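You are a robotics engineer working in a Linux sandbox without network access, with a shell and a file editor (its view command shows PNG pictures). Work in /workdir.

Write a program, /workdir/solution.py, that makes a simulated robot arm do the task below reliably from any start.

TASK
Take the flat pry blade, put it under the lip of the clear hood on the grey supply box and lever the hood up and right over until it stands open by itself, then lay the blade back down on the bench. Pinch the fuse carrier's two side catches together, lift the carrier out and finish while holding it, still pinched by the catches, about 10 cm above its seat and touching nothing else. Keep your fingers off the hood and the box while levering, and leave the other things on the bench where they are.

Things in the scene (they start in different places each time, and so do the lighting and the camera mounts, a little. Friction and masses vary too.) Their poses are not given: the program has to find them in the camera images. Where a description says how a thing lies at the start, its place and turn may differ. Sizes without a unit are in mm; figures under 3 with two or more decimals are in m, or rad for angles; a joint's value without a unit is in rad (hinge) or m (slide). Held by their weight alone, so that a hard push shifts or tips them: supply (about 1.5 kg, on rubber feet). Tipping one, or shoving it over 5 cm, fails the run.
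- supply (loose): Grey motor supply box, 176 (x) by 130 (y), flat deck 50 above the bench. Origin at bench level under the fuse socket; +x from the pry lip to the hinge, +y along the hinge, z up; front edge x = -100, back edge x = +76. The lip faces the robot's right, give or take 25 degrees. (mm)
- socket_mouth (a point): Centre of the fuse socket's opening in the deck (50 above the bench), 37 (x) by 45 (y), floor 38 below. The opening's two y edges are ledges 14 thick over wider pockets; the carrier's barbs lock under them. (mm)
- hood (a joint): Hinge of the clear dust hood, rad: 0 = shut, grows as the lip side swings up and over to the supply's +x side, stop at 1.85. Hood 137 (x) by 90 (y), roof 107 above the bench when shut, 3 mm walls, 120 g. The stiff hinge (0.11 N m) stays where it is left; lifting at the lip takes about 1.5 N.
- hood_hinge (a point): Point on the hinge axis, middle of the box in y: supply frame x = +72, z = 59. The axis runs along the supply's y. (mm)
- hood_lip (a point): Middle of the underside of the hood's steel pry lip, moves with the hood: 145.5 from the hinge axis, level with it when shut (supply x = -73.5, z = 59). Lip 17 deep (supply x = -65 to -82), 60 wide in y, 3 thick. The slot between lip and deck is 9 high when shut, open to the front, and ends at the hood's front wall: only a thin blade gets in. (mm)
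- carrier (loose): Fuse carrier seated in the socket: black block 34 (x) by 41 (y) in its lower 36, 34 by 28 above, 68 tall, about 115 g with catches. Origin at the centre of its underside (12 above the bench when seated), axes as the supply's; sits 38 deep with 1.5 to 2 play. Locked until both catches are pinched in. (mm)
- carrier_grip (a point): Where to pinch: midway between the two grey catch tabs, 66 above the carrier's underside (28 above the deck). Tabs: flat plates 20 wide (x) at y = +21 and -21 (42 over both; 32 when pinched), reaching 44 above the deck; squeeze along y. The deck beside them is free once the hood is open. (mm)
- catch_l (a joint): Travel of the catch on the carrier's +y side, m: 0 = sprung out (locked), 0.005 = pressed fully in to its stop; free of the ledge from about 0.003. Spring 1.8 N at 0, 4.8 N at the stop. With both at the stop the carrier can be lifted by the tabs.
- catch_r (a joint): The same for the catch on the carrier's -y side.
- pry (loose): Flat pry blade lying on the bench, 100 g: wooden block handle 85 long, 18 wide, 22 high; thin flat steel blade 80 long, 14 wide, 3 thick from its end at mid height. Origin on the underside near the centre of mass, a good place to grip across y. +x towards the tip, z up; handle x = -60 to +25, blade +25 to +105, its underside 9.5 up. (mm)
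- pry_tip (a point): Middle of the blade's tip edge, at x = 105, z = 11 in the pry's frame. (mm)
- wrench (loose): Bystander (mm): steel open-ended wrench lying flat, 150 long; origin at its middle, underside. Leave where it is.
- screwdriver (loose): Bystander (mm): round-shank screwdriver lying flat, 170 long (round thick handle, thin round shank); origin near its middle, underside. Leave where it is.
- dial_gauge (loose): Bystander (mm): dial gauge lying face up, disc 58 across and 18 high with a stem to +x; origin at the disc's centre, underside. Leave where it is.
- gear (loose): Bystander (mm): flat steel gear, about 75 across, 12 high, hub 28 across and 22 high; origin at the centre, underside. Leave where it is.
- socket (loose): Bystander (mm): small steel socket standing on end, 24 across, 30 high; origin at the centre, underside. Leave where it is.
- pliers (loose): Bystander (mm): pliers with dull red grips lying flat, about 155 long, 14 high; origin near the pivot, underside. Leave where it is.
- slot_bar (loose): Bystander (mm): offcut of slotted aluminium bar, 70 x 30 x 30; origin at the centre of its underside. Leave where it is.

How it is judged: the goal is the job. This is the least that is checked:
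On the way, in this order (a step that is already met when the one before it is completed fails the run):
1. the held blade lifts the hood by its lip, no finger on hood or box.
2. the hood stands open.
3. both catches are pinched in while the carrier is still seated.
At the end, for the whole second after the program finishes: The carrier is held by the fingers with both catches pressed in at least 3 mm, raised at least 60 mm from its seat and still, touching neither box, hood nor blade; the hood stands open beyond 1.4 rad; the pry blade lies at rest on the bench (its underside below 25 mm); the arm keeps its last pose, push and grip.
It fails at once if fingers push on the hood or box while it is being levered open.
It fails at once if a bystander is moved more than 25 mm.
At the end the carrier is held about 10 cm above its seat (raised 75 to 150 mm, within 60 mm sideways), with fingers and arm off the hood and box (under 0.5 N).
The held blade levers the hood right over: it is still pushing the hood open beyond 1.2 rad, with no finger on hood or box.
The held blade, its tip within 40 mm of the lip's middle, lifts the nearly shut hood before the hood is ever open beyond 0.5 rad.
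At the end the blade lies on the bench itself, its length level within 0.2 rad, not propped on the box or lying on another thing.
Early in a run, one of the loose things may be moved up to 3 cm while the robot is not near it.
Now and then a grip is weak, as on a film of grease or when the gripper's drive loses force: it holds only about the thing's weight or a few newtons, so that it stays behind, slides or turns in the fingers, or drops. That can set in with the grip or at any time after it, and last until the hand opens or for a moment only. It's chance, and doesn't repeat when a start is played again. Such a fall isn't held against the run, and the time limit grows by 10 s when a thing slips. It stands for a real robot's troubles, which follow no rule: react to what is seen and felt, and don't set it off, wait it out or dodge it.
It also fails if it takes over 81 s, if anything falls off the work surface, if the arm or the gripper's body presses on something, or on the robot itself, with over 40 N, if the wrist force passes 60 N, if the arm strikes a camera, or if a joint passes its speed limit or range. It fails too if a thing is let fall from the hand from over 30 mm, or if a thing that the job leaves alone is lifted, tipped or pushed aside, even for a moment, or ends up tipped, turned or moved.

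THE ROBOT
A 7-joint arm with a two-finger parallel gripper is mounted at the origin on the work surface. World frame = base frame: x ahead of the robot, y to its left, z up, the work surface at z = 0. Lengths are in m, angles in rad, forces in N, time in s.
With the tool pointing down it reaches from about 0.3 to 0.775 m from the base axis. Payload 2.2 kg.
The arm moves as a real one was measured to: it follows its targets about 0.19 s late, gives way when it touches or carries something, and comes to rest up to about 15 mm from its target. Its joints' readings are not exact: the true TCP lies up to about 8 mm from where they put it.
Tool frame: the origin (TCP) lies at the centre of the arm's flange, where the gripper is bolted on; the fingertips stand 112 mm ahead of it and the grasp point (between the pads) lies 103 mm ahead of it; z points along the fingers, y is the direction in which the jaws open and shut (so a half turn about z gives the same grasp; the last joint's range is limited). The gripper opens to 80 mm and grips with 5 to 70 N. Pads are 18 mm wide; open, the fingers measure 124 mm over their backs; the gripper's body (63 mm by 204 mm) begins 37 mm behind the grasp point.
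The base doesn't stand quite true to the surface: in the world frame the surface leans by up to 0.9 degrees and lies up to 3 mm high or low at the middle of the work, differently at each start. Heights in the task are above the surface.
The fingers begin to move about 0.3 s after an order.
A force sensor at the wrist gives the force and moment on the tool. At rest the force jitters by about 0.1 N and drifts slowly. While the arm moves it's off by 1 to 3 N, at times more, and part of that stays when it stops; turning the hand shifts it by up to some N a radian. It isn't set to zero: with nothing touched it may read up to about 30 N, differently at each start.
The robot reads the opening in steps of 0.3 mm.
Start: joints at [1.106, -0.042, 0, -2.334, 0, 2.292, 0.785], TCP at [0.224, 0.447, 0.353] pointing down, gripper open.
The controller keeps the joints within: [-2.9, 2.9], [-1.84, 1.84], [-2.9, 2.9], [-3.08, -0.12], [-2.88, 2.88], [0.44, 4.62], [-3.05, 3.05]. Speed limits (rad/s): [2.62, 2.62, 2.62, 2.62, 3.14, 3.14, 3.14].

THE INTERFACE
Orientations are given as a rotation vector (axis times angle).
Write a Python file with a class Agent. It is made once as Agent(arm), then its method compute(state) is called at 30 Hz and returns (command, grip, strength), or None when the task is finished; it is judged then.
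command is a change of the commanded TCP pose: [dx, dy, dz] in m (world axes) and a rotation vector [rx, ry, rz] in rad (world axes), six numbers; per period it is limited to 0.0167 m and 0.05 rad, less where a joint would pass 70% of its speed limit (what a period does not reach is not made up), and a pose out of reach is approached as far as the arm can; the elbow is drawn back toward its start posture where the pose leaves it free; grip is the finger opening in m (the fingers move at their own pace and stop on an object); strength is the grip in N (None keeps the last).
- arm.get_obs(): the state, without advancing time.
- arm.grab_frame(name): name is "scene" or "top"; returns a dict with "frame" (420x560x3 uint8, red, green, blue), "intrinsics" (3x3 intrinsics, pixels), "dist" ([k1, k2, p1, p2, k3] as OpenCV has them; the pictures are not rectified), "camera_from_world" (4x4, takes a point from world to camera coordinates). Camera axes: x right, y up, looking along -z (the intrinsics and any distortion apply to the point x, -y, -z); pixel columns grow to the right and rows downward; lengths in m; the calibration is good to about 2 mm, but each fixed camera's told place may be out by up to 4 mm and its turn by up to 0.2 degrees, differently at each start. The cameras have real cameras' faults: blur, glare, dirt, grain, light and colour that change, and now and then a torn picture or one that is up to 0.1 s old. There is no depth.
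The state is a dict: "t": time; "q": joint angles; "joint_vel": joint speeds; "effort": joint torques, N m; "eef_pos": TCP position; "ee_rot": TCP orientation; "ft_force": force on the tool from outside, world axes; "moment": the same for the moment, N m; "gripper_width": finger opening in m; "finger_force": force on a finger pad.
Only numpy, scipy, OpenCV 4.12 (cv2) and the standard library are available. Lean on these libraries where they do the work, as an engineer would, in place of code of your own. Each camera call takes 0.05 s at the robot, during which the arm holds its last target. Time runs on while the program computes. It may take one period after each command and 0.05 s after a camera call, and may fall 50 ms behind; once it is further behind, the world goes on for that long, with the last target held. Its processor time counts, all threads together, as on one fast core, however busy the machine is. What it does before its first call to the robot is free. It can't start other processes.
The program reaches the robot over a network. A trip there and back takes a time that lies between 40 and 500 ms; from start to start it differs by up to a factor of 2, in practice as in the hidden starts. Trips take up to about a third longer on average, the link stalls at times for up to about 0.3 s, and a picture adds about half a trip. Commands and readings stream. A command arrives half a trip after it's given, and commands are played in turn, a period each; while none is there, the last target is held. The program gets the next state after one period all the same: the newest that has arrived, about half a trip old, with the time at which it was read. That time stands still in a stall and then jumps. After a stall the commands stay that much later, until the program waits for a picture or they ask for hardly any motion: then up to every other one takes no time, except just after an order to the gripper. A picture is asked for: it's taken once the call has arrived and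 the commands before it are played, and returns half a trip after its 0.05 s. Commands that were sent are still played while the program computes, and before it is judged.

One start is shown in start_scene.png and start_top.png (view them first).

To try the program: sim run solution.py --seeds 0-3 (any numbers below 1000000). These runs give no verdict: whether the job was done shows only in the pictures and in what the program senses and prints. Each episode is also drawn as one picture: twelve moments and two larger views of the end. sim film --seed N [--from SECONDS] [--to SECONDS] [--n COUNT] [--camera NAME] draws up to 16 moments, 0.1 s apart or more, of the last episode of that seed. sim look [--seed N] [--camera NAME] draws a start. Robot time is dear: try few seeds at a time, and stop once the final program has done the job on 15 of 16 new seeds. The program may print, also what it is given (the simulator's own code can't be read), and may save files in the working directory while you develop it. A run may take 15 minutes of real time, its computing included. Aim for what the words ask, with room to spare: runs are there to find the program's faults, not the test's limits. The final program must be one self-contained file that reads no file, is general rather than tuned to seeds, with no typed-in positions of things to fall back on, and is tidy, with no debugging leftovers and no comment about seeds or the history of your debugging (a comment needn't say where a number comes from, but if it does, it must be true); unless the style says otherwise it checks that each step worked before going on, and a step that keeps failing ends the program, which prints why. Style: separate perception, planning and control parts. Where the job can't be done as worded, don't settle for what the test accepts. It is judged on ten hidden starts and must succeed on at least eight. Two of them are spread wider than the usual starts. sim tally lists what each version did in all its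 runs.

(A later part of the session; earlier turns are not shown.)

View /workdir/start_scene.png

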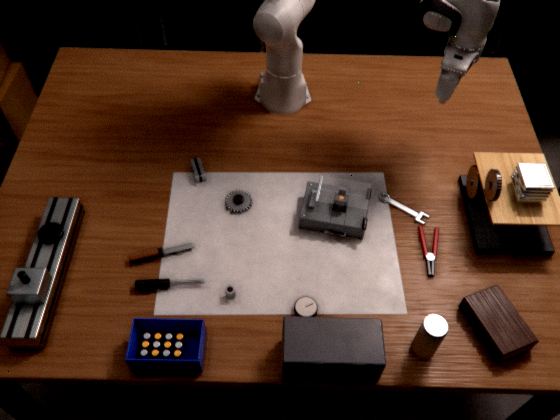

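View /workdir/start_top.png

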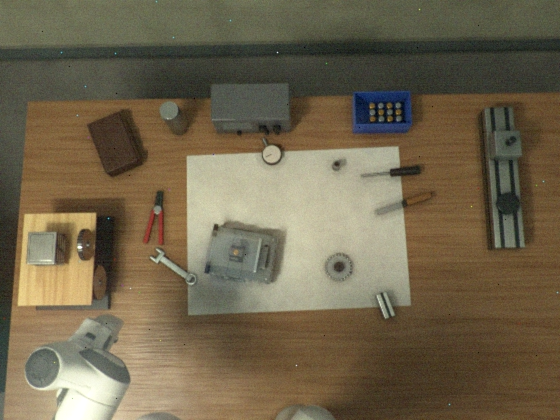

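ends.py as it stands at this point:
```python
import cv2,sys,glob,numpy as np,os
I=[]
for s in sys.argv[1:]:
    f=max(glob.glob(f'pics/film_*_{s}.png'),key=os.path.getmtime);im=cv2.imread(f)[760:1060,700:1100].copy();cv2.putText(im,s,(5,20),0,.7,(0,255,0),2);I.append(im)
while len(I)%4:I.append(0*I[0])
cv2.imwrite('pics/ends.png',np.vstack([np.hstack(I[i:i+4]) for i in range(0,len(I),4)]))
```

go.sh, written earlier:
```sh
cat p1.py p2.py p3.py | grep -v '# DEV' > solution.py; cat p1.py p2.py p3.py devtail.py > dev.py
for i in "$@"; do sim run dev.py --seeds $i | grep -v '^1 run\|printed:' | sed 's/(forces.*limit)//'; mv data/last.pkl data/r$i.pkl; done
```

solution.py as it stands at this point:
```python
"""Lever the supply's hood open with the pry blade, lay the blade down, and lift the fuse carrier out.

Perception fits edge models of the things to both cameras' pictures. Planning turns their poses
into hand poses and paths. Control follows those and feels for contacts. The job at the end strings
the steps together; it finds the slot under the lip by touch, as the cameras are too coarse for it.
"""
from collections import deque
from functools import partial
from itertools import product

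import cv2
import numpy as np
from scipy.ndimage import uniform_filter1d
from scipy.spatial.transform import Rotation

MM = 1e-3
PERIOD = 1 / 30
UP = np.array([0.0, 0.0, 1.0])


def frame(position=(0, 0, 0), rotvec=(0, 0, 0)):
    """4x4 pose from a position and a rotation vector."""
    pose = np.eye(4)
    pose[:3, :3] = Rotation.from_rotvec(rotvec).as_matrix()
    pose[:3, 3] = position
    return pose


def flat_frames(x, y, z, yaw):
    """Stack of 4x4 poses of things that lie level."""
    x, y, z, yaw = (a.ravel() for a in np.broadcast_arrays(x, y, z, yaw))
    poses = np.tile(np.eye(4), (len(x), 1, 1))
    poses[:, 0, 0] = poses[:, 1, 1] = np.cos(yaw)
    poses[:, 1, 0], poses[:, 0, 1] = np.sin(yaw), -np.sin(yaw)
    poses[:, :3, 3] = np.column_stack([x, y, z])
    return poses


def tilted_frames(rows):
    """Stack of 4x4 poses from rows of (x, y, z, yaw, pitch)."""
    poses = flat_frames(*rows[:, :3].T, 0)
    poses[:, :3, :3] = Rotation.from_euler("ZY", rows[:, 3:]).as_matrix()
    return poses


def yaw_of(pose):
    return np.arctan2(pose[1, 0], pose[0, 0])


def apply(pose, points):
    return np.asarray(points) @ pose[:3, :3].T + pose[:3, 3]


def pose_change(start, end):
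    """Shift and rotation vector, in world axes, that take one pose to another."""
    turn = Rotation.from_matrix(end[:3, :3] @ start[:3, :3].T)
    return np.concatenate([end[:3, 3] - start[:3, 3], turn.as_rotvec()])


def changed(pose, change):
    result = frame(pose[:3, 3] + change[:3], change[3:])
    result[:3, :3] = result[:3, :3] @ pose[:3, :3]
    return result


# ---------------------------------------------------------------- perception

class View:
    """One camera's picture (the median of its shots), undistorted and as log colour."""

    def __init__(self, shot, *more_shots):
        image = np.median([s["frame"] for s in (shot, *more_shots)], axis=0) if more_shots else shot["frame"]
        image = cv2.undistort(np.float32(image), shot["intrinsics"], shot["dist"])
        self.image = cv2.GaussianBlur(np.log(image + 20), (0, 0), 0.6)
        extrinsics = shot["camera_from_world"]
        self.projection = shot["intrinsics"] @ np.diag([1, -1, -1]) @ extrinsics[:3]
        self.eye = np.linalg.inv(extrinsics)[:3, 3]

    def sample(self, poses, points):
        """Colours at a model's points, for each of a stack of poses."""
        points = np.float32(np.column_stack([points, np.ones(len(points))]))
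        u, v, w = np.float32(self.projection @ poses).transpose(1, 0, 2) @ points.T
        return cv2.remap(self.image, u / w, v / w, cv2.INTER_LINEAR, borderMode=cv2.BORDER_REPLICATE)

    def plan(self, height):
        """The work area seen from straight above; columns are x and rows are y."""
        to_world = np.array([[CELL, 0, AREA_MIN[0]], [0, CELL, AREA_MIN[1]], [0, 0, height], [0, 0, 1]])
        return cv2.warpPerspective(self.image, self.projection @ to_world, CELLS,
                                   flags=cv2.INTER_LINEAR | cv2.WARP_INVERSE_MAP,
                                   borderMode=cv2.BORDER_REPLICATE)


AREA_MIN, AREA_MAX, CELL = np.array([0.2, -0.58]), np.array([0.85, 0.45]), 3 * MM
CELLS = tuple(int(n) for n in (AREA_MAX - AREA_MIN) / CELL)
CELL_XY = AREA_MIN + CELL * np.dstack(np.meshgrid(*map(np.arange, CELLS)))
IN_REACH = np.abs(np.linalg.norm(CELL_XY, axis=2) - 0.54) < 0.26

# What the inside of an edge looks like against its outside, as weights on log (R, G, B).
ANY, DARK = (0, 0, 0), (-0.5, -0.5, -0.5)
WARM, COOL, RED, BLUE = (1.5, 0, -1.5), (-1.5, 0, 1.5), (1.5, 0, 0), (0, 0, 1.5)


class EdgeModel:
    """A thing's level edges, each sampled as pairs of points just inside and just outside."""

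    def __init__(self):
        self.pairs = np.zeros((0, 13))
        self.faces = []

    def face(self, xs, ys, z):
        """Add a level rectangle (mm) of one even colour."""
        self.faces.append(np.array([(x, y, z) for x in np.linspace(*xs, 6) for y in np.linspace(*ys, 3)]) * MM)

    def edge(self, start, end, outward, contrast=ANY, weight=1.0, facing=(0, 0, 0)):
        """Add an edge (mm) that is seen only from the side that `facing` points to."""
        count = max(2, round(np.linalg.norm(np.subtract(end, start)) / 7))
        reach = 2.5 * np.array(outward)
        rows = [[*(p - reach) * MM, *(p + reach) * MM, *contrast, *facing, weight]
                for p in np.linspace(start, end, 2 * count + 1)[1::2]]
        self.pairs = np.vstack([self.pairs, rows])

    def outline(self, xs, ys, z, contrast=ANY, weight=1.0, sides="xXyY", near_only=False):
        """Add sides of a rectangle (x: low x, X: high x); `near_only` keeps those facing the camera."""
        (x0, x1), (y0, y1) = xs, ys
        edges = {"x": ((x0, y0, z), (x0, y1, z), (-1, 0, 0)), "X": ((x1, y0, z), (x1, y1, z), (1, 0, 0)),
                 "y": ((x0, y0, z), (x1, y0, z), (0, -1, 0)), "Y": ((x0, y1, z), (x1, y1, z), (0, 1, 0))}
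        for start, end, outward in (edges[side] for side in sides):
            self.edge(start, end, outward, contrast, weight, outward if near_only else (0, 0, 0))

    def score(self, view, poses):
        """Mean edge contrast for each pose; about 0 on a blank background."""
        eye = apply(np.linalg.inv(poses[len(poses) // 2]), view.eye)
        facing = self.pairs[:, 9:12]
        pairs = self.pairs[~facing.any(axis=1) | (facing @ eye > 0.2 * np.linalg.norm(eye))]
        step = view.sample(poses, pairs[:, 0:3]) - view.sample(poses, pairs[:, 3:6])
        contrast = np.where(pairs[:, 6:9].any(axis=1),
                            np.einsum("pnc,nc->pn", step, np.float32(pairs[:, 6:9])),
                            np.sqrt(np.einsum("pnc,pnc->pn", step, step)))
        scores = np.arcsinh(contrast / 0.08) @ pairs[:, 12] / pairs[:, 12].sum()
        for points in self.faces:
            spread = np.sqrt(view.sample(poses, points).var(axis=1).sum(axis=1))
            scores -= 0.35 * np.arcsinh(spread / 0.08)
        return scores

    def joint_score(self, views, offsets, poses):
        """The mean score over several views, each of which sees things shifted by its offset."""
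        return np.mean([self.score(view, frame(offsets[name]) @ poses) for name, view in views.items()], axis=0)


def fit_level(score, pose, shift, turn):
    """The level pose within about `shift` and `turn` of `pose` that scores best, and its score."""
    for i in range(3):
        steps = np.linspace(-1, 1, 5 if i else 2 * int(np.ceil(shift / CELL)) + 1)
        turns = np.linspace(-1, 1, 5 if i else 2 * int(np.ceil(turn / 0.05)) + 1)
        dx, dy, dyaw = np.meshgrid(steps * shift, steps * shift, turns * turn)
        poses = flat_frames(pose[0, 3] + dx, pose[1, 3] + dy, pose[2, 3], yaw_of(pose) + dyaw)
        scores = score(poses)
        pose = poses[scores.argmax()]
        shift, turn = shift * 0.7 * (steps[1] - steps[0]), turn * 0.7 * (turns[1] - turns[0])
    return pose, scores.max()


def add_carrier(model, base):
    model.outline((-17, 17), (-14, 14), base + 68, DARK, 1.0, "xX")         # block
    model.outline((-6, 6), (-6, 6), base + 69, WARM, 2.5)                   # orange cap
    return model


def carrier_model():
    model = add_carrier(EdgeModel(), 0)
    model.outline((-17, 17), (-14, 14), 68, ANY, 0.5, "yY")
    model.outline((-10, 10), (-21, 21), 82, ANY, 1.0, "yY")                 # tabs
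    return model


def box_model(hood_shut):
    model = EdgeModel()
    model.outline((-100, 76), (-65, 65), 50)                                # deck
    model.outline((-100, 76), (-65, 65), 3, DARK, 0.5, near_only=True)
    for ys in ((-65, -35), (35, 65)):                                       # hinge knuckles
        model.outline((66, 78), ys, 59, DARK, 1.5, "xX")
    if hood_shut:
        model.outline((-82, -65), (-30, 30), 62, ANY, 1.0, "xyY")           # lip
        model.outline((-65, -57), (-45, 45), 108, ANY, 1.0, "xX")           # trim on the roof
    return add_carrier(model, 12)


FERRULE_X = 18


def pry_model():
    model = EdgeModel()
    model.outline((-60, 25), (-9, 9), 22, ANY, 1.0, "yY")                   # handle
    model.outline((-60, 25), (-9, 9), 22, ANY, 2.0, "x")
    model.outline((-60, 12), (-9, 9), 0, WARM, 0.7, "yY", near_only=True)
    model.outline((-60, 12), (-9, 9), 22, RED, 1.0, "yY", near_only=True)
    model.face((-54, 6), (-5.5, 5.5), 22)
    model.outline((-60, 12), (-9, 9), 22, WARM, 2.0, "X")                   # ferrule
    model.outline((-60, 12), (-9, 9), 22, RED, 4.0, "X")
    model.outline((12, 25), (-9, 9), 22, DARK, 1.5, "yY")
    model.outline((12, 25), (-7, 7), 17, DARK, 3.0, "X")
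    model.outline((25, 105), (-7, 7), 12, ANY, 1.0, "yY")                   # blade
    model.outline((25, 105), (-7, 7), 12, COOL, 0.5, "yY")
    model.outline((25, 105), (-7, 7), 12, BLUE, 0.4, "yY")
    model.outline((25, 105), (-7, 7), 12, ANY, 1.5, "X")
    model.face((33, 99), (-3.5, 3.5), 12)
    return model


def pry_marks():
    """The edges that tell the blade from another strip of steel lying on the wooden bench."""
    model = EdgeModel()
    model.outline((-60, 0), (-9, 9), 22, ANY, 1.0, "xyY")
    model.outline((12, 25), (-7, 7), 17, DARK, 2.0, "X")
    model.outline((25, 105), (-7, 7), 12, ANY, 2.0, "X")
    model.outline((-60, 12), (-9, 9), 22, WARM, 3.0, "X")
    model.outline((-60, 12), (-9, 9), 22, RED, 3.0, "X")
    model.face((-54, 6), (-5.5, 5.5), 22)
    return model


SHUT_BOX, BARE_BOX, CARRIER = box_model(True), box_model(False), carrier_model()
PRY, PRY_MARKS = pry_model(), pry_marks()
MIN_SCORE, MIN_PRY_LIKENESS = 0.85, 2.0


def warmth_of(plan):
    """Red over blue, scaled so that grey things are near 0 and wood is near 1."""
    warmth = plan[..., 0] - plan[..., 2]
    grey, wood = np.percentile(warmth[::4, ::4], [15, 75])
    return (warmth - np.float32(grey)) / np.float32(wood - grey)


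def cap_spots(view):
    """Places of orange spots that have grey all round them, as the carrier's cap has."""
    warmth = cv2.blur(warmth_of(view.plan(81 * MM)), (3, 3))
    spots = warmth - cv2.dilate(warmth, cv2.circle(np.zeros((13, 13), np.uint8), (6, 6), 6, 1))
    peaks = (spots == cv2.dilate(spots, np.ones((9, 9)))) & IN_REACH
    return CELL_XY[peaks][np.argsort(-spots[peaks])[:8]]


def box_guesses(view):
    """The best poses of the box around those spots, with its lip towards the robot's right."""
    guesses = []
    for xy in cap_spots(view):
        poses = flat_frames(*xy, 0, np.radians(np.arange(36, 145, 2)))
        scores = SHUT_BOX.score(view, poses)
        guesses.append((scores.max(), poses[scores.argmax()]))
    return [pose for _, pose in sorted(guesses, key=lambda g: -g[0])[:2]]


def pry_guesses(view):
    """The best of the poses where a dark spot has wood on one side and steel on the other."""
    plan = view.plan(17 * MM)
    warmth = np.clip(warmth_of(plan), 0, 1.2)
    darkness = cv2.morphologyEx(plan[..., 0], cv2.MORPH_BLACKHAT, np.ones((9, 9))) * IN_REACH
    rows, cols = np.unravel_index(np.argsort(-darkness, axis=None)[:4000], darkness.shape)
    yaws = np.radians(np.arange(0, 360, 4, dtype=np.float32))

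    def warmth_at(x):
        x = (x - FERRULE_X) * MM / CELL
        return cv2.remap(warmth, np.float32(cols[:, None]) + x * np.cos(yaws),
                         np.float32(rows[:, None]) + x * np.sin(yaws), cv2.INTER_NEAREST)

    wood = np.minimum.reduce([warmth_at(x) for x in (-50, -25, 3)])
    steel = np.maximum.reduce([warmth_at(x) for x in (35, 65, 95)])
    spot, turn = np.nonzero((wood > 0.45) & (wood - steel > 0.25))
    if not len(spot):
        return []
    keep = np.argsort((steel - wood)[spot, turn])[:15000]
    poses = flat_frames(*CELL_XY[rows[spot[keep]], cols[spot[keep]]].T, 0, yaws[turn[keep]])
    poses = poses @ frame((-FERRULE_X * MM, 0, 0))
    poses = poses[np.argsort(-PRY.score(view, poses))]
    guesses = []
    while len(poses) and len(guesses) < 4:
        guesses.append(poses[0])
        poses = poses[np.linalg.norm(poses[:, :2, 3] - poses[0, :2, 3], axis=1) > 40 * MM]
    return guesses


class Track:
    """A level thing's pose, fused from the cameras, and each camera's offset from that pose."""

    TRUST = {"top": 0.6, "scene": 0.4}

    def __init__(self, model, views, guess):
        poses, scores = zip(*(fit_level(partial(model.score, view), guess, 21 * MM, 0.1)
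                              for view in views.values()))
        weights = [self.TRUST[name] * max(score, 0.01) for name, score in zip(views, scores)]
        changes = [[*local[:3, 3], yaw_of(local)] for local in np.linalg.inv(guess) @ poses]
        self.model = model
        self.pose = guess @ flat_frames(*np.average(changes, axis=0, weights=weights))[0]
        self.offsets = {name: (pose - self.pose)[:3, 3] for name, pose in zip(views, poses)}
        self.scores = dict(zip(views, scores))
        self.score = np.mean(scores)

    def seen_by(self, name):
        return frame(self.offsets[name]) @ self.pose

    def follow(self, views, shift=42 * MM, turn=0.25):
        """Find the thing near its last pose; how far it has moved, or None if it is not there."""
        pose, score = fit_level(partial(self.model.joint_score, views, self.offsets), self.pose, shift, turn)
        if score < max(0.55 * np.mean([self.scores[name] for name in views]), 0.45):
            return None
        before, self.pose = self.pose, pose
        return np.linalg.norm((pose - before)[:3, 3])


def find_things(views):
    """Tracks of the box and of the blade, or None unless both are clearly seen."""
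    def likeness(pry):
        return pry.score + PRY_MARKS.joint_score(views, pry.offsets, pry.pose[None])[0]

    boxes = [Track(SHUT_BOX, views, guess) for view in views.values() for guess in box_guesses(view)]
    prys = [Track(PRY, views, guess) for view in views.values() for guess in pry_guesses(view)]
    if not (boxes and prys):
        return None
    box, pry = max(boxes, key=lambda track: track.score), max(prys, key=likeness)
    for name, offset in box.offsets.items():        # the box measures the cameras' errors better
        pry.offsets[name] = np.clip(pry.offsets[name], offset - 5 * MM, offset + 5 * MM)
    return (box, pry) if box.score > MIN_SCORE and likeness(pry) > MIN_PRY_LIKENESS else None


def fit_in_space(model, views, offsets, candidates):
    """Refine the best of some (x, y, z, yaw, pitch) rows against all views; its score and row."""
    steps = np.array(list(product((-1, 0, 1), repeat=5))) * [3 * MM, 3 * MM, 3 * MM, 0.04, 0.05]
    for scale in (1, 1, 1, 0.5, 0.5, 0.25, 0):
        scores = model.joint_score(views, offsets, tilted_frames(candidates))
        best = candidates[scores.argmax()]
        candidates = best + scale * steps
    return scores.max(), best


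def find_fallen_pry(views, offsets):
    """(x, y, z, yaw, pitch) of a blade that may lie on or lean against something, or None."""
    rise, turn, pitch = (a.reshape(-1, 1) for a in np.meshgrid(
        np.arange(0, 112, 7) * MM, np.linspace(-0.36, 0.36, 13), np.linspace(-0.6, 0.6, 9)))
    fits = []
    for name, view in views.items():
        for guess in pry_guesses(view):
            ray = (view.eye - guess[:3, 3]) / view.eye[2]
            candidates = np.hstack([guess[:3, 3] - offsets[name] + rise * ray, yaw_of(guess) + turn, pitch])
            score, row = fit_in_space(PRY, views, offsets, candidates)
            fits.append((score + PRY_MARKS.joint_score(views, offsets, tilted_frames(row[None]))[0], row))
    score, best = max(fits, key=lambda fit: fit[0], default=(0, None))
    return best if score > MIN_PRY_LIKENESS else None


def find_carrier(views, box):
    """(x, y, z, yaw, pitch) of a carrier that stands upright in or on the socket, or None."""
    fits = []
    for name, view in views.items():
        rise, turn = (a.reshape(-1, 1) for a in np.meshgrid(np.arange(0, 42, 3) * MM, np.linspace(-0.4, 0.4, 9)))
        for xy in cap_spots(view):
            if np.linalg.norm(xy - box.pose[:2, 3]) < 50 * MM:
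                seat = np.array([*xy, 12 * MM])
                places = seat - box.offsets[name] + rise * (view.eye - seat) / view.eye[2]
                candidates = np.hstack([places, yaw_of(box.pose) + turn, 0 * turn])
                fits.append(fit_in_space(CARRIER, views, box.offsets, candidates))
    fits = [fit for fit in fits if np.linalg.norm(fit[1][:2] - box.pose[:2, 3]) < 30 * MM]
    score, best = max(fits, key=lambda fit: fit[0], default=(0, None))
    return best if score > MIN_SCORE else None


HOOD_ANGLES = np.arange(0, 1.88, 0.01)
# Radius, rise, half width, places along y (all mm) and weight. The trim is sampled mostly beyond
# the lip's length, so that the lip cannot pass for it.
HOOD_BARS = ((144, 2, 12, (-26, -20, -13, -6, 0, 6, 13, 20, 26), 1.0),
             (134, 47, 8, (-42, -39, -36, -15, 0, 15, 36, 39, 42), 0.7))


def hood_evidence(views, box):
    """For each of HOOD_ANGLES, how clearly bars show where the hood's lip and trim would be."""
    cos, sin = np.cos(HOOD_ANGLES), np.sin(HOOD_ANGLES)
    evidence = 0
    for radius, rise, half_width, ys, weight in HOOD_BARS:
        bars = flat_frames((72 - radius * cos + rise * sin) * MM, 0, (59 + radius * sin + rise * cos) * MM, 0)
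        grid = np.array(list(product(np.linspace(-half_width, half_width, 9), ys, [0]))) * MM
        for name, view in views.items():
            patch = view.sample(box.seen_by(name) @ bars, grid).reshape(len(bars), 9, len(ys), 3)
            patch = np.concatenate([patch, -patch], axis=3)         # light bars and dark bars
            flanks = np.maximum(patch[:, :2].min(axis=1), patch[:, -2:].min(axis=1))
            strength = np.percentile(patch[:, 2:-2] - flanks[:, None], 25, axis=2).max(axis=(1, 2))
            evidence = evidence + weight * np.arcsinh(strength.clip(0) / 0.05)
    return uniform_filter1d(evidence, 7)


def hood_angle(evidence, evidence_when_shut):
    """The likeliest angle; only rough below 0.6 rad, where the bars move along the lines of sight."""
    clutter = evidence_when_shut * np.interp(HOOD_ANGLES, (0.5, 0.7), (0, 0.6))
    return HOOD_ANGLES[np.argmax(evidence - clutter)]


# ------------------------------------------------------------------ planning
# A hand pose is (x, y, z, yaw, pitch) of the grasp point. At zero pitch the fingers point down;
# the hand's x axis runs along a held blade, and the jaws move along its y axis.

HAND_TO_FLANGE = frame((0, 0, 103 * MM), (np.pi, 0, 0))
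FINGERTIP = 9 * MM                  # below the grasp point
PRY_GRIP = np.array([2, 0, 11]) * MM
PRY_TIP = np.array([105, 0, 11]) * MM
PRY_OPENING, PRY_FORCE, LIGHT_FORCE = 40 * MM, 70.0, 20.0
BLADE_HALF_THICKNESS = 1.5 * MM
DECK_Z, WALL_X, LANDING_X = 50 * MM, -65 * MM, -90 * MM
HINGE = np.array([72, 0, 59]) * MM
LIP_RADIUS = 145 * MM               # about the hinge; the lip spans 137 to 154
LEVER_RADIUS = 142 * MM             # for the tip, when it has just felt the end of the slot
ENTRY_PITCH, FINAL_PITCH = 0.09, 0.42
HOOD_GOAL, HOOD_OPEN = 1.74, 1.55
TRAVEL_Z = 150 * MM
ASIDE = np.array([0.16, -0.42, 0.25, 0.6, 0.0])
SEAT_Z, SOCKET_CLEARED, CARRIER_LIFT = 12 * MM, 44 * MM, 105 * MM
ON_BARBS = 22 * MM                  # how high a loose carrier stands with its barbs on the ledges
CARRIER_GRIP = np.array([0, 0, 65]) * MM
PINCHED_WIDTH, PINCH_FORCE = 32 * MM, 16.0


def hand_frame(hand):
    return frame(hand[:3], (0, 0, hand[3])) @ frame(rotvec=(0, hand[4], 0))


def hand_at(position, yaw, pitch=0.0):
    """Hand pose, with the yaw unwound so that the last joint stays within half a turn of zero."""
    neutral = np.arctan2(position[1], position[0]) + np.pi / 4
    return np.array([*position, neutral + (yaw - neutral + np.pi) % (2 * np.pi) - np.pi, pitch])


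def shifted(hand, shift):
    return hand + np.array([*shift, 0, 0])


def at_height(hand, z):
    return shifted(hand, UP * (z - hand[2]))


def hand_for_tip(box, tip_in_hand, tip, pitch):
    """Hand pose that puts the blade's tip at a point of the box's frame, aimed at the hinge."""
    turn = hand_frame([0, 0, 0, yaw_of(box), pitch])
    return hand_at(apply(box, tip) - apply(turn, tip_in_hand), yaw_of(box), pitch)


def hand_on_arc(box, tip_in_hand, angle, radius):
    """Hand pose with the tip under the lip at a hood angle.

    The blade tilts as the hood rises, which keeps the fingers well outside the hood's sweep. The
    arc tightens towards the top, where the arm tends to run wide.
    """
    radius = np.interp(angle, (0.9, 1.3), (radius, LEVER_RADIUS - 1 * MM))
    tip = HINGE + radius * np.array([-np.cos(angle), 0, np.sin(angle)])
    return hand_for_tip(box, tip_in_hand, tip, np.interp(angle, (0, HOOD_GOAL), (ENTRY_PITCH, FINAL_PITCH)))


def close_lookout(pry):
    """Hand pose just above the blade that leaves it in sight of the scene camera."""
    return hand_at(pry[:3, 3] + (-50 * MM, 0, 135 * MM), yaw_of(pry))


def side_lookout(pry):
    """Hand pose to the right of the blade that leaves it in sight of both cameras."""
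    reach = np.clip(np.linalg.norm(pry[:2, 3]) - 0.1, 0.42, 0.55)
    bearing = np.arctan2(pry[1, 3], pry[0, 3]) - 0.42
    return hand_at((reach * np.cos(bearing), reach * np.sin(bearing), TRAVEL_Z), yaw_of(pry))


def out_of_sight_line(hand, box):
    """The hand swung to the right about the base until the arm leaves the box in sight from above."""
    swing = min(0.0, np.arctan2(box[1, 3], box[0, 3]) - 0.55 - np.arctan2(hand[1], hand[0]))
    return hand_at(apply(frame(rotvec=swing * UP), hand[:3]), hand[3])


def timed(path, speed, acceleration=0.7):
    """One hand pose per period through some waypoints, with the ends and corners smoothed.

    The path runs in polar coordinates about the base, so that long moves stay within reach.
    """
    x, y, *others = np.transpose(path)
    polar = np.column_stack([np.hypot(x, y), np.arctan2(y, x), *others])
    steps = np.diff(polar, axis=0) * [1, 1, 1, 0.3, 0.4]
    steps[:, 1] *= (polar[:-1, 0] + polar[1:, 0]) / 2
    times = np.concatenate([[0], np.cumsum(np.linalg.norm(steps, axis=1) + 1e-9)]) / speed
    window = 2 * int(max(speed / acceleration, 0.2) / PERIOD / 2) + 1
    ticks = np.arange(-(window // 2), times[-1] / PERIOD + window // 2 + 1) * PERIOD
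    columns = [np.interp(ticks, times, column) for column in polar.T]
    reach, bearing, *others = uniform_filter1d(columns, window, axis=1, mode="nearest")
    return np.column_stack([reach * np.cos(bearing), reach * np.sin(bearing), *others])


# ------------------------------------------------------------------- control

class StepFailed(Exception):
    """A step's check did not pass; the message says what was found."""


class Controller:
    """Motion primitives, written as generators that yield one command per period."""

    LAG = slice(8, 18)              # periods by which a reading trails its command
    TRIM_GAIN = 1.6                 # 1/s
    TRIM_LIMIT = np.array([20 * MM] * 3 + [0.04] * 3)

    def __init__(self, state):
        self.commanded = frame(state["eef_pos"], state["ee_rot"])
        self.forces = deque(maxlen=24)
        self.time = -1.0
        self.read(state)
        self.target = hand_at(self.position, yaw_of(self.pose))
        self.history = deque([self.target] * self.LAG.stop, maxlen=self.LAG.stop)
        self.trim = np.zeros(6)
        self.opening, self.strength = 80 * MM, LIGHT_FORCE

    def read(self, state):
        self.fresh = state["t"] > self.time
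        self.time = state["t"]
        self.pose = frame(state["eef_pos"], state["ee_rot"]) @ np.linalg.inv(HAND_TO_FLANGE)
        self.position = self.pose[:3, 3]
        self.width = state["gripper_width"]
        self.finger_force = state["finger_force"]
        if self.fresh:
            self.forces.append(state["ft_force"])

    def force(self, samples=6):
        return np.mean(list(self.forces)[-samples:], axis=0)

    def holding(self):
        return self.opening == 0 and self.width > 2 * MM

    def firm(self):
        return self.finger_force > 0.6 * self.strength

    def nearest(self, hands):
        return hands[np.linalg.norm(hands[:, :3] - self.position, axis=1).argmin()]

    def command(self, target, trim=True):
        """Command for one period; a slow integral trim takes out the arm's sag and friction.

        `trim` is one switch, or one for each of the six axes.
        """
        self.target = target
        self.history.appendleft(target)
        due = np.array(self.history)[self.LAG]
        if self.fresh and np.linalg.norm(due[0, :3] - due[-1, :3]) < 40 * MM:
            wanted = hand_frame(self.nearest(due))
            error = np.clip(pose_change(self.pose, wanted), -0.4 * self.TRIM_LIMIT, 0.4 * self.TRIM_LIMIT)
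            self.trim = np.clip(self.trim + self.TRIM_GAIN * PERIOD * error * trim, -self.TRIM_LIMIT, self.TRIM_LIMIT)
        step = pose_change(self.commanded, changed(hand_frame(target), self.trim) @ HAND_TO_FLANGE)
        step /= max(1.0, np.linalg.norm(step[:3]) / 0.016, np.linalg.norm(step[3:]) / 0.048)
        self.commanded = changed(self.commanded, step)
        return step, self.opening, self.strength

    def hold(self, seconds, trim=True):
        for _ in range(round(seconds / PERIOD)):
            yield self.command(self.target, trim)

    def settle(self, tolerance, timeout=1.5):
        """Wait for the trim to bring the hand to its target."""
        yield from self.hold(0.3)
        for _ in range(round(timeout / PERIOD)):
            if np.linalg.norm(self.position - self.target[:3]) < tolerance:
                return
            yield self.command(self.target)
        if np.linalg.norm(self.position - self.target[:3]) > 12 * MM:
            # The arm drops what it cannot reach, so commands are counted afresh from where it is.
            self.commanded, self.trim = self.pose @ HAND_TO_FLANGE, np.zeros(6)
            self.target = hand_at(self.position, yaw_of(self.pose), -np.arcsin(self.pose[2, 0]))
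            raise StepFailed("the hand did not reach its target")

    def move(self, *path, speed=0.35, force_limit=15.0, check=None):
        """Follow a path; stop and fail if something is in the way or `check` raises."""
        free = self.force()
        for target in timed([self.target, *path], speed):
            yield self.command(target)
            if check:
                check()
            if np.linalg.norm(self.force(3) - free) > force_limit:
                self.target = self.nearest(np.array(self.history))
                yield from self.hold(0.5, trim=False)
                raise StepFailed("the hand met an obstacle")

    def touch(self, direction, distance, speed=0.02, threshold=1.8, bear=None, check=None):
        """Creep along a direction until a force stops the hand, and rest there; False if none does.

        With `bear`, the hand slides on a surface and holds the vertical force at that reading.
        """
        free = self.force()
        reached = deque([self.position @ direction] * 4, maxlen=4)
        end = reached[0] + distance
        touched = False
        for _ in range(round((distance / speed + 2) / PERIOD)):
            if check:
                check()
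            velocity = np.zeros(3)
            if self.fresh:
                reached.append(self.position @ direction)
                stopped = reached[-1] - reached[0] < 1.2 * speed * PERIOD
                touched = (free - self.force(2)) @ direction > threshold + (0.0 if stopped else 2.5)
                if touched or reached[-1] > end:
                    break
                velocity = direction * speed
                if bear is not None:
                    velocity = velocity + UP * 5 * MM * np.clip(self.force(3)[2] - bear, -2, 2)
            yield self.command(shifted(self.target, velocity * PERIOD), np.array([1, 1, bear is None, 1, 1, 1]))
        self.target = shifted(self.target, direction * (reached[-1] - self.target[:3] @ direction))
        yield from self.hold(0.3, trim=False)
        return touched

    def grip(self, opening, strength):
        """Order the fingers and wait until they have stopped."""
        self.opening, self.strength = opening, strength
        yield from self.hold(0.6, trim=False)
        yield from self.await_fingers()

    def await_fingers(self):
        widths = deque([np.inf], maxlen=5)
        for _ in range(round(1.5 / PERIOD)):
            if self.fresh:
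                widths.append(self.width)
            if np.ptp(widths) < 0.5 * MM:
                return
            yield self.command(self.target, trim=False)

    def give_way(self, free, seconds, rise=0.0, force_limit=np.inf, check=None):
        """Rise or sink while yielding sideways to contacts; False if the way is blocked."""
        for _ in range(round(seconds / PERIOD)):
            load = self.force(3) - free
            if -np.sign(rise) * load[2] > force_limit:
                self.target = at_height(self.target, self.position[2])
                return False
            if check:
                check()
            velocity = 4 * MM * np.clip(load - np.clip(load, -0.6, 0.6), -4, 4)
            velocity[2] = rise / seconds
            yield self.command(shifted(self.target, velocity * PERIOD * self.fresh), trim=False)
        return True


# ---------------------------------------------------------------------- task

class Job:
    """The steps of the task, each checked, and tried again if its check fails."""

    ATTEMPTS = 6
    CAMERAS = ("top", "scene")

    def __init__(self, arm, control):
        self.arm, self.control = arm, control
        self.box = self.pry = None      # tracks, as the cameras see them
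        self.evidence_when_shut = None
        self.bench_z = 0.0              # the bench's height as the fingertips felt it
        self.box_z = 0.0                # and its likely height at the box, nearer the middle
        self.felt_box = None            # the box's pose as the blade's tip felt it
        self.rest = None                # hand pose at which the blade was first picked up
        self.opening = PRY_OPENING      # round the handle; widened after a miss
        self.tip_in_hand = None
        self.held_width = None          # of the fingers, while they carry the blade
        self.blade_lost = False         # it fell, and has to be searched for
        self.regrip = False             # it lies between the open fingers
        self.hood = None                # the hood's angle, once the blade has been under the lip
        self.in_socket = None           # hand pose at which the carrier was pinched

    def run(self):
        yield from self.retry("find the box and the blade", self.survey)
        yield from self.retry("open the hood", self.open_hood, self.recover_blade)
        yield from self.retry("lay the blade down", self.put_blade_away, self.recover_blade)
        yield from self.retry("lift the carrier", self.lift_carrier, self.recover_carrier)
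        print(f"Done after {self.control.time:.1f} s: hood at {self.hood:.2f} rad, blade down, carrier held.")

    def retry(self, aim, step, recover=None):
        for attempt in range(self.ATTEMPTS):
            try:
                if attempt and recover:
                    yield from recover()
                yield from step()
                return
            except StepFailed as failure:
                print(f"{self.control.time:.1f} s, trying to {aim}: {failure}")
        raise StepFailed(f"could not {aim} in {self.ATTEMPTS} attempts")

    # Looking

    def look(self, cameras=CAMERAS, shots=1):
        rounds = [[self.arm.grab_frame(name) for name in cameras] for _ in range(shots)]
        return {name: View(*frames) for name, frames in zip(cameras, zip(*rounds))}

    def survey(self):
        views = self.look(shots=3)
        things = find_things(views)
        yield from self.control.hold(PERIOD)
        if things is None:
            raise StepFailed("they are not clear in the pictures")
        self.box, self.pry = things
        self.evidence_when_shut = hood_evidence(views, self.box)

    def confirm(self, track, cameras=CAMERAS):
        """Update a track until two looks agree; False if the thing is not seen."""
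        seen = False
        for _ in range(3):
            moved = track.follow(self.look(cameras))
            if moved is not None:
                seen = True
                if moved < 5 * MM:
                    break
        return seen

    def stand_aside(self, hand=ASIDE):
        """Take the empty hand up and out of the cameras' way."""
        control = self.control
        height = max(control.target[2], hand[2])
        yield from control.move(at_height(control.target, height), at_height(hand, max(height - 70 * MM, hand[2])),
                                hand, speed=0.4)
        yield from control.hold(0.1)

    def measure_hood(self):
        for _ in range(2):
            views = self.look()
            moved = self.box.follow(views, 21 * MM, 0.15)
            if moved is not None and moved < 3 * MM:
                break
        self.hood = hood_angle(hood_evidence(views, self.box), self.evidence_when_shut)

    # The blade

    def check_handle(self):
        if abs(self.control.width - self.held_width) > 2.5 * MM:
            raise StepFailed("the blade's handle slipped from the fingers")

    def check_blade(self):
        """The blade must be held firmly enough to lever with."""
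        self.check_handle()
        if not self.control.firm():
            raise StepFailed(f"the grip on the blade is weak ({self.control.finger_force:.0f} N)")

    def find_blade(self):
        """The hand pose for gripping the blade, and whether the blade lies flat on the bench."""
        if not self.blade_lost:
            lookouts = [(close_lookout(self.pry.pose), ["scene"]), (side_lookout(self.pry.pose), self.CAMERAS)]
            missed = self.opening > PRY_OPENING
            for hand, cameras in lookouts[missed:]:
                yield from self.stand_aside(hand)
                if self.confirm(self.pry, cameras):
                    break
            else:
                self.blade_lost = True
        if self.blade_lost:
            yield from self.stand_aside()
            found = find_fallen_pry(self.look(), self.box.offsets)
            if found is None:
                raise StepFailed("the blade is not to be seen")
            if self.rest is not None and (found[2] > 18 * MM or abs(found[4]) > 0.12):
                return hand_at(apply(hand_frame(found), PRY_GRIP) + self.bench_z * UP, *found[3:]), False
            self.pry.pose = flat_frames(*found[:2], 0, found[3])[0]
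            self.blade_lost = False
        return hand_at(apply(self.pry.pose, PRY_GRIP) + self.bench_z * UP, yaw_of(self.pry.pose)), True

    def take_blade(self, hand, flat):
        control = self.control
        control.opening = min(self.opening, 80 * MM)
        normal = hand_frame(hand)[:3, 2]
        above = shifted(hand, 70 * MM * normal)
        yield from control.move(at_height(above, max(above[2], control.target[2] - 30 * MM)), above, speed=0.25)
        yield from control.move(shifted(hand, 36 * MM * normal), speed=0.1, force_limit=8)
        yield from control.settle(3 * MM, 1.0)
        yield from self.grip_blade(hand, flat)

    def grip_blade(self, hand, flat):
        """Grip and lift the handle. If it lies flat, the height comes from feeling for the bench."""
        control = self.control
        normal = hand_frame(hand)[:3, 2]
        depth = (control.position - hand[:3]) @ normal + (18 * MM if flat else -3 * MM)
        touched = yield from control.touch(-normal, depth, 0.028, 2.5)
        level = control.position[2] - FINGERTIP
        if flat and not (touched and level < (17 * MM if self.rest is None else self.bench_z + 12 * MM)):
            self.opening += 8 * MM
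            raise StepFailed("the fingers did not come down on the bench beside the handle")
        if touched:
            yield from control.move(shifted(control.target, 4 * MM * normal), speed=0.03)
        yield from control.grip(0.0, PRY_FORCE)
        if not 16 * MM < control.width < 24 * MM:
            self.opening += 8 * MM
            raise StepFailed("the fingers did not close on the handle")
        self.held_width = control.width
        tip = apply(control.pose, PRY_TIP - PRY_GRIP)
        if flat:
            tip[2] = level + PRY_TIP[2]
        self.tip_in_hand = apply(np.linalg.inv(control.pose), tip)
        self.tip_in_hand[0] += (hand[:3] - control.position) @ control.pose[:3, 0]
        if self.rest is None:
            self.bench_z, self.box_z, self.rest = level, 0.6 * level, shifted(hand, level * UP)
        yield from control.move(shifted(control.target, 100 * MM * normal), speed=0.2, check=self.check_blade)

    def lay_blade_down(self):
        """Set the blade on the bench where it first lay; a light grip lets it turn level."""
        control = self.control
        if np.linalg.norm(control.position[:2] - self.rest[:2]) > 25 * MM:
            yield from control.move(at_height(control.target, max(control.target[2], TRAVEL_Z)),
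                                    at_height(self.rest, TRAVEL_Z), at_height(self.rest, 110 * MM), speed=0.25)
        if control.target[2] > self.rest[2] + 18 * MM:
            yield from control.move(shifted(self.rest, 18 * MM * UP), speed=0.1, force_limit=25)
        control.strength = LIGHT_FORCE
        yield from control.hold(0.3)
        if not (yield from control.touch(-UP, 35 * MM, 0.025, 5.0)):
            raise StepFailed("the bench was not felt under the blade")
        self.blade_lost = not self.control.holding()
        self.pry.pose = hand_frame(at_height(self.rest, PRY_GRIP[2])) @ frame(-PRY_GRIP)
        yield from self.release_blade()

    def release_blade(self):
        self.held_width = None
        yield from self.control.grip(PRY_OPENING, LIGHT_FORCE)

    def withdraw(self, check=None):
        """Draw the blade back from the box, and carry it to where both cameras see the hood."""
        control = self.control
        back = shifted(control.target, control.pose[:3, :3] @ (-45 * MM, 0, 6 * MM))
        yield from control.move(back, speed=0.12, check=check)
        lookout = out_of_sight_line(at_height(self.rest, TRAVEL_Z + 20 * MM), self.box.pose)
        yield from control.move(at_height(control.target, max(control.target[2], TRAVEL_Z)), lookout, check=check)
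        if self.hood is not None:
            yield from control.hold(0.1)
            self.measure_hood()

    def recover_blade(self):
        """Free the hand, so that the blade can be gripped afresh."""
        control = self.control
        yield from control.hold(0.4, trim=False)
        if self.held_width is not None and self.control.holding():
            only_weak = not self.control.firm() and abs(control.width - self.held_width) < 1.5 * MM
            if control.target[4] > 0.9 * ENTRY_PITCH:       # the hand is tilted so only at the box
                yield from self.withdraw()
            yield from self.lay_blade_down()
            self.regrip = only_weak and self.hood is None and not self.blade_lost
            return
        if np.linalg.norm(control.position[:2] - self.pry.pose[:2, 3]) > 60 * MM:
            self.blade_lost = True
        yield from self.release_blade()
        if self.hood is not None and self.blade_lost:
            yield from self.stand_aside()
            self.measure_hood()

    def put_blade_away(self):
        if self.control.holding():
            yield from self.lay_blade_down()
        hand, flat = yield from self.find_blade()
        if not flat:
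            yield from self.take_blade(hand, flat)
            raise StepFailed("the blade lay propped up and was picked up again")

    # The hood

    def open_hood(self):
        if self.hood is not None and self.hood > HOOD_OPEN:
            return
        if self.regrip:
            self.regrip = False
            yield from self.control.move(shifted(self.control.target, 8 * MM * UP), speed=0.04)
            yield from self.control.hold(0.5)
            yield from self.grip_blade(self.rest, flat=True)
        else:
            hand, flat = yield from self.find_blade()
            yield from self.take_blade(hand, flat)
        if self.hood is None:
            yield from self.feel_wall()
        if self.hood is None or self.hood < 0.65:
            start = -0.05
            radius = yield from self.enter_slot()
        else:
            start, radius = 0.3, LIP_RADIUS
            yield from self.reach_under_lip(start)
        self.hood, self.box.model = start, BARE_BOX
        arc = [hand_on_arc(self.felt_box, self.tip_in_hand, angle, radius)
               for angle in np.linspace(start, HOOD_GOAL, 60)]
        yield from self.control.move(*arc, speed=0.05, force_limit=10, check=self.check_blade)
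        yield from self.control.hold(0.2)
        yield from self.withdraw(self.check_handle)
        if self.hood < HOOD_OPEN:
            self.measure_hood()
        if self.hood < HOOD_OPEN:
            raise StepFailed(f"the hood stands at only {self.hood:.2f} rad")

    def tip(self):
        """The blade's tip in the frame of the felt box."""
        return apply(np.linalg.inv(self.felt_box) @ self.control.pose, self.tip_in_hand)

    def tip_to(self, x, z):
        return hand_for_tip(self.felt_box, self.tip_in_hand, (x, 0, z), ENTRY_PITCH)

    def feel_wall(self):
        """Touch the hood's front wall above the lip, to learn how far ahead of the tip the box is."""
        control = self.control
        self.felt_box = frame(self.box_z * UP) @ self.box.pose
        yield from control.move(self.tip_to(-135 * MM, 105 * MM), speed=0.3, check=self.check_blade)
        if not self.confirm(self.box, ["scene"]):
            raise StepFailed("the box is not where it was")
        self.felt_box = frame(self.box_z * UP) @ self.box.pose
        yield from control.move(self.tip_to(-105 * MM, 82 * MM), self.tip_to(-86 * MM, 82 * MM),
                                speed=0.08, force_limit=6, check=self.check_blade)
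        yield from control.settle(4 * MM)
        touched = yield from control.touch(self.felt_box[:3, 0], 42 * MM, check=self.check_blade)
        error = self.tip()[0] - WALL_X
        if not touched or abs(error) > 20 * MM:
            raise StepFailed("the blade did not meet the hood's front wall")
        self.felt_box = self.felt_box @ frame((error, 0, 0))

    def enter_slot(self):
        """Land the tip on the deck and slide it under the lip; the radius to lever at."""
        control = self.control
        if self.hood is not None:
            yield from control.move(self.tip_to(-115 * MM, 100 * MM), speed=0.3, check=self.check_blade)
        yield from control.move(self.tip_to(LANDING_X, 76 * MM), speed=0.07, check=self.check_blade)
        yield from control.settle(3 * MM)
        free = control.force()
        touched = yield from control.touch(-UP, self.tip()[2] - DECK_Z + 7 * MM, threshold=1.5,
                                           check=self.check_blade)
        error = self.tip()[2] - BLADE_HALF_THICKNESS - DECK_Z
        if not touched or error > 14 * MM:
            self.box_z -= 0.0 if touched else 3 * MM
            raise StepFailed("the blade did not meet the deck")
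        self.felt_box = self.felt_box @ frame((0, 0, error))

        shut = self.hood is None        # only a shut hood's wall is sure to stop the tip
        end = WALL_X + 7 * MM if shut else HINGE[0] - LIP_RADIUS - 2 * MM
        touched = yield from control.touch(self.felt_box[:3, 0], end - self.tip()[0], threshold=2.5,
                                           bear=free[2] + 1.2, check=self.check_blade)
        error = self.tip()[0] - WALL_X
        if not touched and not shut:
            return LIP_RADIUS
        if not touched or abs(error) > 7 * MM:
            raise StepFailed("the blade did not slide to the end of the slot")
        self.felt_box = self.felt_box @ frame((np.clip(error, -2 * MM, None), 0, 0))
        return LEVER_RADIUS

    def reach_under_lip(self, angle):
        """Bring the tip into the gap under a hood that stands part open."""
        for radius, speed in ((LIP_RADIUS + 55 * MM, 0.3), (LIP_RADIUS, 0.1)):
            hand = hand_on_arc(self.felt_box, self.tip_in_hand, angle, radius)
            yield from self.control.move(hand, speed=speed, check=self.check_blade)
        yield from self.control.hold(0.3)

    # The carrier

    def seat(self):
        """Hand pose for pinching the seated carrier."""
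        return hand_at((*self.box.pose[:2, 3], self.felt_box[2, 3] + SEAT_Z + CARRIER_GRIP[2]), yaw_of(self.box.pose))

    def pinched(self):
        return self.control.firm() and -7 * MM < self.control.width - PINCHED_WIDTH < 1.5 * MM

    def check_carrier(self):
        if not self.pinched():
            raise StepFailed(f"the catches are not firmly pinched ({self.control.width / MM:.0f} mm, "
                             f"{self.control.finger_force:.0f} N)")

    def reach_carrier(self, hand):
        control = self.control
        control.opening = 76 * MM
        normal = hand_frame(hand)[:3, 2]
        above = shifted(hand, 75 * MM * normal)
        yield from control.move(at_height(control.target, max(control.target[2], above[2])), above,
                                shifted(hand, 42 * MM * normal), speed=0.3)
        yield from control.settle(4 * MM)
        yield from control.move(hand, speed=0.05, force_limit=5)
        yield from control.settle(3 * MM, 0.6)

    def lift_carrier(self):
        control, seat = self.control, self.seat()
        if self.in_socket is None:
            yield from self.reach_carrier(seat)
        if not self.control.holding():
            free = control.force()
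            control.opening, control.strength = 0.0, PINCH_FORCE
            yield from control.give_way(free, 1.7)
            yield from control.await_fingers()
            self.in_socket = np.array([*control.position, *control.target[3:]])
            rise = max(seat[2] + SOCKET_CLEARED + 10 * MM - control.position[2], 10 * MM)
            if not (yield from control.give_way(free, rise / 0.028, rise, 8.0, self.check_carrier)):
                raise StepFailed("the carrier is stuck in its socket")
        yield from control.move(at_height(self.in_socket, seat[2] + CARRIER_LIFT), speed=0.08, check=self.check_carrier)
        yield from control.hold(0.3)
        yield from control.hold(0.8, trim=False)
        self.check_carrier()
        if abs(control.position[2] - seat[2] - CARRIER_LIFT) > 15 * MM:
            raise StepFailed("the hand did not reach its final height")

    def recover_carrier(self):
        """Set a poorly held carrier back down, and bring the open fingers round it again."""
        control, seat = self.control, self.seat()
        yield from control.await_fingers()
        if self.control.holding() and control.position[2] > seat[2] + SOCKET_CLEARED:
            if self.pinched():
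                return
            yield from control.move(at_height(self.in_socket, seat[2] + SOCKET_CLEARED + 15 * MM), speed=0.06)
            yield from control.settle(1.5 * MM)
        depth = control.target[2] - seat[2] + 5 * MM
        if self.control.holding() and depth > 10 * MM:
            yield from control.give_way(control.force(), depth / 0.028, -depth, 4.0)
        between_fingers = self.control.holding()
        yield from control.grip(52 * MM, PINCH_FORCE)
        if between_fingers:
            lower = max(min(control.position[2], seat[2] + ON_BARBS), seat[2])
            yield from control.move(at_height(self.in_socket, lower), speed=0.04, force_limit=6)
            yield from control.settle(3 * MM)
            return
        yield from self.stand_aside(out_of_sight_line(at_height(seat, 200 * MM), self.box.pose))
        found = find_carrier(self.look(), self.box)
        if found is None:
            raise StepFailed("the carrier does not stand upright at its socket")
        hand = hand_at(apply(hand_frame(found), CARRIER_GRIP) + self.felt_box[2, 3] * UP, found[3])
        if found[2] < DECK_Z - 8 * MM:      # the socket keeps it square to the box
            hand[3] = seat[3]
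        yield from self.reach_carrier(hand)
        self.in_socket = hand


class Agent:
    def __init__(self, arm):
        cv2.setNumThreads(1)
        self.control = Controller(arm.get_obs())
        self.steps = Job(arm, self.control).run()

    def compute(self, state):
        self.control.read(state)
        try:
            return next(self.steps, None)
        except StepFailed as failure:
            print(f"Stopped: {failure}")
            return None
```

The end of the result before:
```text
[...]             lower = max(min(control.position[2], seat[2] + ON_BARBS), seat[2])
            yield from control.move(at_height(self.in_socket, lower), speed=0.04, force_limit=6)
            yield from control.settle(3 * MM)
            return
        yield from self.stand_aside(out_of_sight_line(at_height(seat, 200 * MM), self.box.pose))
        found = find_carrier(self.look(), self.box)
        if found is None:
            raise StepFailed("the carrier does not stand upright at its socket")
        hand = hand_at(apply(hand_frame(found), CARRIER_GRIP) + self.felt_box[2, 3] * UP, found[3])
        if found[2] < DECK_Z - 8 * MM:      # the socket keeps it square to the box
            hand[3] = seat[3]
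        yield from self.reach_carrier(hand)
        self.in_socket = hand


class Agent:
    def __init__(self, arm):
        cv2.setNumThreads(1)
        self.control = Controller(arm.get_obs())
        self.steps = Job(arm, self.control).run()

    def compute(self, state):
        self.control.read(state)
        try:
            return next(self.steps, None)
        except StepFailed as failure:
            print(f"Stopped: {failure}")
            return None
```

```bash
cd /workdir; python3 - <<'E'
import re
def rep(a,b):
    global s
    assert a in s,a
    s=s.replace(a,b)
s=open('p3.py').read()
parts=re.split(r'(?=\n    def )',s)
for i,p in enumerate(parts):
    if re.search(r'\n        control(, seat)? = self.control',p): parts[i]=p.replace('self.control.','control.')
s=''.join(parts)
rep("        yield from control.hold(0.4, trim=False)\n","        yield from control.hold(0.3, trim=False)\n        yield from control.await_fingers()\n")
rep("ASIDE = np.array([0.16, -0.42, 0.25, 0.6, 0.0])","ASIDE = np.array([0.16, -0.42, 0.25, 0.6, 0.0])     # a hand pose that hides none of the work area")
rep("HOOD_GOAL, HOOD_OPEN = 1.74, 1.55","HOOD_GOAL, HOOD_OPEN = 1.74, 1.55   # the angle levered to, and the least one accepted")
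rep("deque(maxlen=24)","deque(maxlen=6)")
rep("            self.trim = np.clip(self.trim + self.TRIM_GAIN * PERIOD * error * trim, -self.TRIM_LIMIT, self.TRIM_LIMIT)","            self.trim += self.TRIM_GAIN * PERIOD * error * trim\n            self.trim = np.clip(self.trim, -self.TRIM_LIMIT, self.TRIM_LIMIT)")
rep("seat[2] + CARRIER_LIFT), speed=0.08, check","seat[2] + CARRIER_LIFT), speed=0.08,\n                                check")
rep("    def put_blade_away(self):\n",'    def put_blade_away(self):\n        """Lay the blade down and see that it lies flat on the bench."""\n')
rep("    def open_hood(self):\n",'    def open_hood(self):\n        """Take the blade, get its tip under the lip, lever the hood over and see that it stands open."""\n')
rep("    def lift_carrier(self):\n",'    def lift_carrier(self):\n        """Pinch the catches, draw the carrier out of its socket and hold it still above its seat."""\n')
rep("    def reach_carrier(self, hand):\n",'    def reach_carrier(self, hand):\n        """Lower the open fingers round the catch tabs."""\n')
rep("    def take_blade(self, hand, flat):\n",'    def take_blade(self, hand, flat):\n        """Bring the fingers over the handle and pick the blade up."""\n')
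rep("            self.box_z -= 0.0 if touched else 3 * MM\n","            if not touched:\n                self.box_z -= 3 * MM        # feel a little deeper next time\n")
rep("class Agent:\n",'class Agent:\n    """Runs the job, one command per call."""\n\n')
open('p3.py','w').write(s)
s=open('p1.py').read()
a=s.index("AREA_MIN, AREA_MAX, CELL =");b=s.index("# What the inside");blk=s[a:b];s=s[:a]+s[b:]
rep("class View:","# The grid on which things are searched for.\n"+blk+"\nclass View:")
open('p1.py','w').write(s)
E
echo "[]" > faults.txt; sh go.sh; grep -n "DEV\|print(" solution.py; awk 'length>120' solution.py; wc -l solution.py
sim run solution.py --seeds 2000-2007 | sed 's/(forces.*limit)//' | grep -v 'printed:\|drawn'; python3 ends.py $(seq 2000 2007); sim tally | tail -2
```

View /workdir/pics/ends.png

```text
668:        print(f"Done after {self.control.time:.1f} s: hood at {self.hood:.2f} rad, blade down, carrier held.")
678:                print(f"{self.control.time:.1f} s, trying to {aim}: {failure}")
1037:            print(f"Stopped: {failure}")
1038 solution.py
seed 2000: ran (47.86 s, 0.8 s of it while the program computed)
  peaks : {'wrist_N': 10.98, 'joint_speed': 0.36}
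    numpy/_core/_methods.py:235: RuntimeWarning: invalid value encountered in subtract
      return um.subtract(
    Done after 46.5 s: hood at 1.74 rad, blade down, carrier held.
seed 2001: ran (49.93 s, 0.68 s of it while the program computed)
  peaks : {'wrist_N': 13.01, 'joint_speed': 0.3}
    Done after 48.5 s: hood at 1.76 rad, blade down, carrier held.
seed 2002: ran (49.58 s, 0.45 s of it while the program computed)
  peaks : {'wrist_N': 10.65, 'joint_speed': 0.29}
    Done after 48.2 s: hood at 1.74 rad, blade down, carrier held.
seed 2003: ran (49.21 s, 0.57 s of it while the program computed)
  peaks : {'wrist_N': 9.8, 'joint_speed': 0.28}
    Done after 47.8 s: hood at 1.74 rad, blade down, carrier held.
seed 2004: ran (54.12 s, 0.57 s of it while the program computed)
  peaks : {'wrist_N': 15.21, 'joint_speed': 0.33}
    Done after 52.7 s: hood at 1.73 rad, blade down, carrier held.
seed 2005: ran (50.58 s, 0.44 s of it while the program computed)
  peaks : {'wrist_N': 8.66, 'joint_speed': 0.33}
    Done after 49.1 s: hood at 1.76 rad, blade down, carrier held.
seed 2006: ran (54.73 s, 0.53 s of it while the program computed)
  peaks : {'wrist_N': 11.03, 'joint_speed': 0.26}
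    numpy/_core/_methods.py:235: RuntimeWarning: invalid value encountered in subtract
      return um.subtract(
    9.7 s, trying to open the hood: the grip on the blade is weak (17 N)
    Done after 53.4 s: hood at 1.71 rad, blade down, carrier held.
seed 2007: ran (50.64 s, 0.68 s of it while the program computed)
  peaks : {'wrist_N': 11.31, 'joint_speed': 0.25}
    Done after 49.2 s: hood at 1.76 rad, blade down, carrier held.
8 run
version 13, dev.py: 2 runs, on seeds 110-111; peak wrist force 10 N, highest fall 41 mm, largest shift of a thing to be left alone 0 mm
version 14, solution.py as it stands: 8 runs, on seeds 2000-2007; peak wrist force 15 N, highest fall 0 mm, largest shift of a thing to be left alone 0 mm
```

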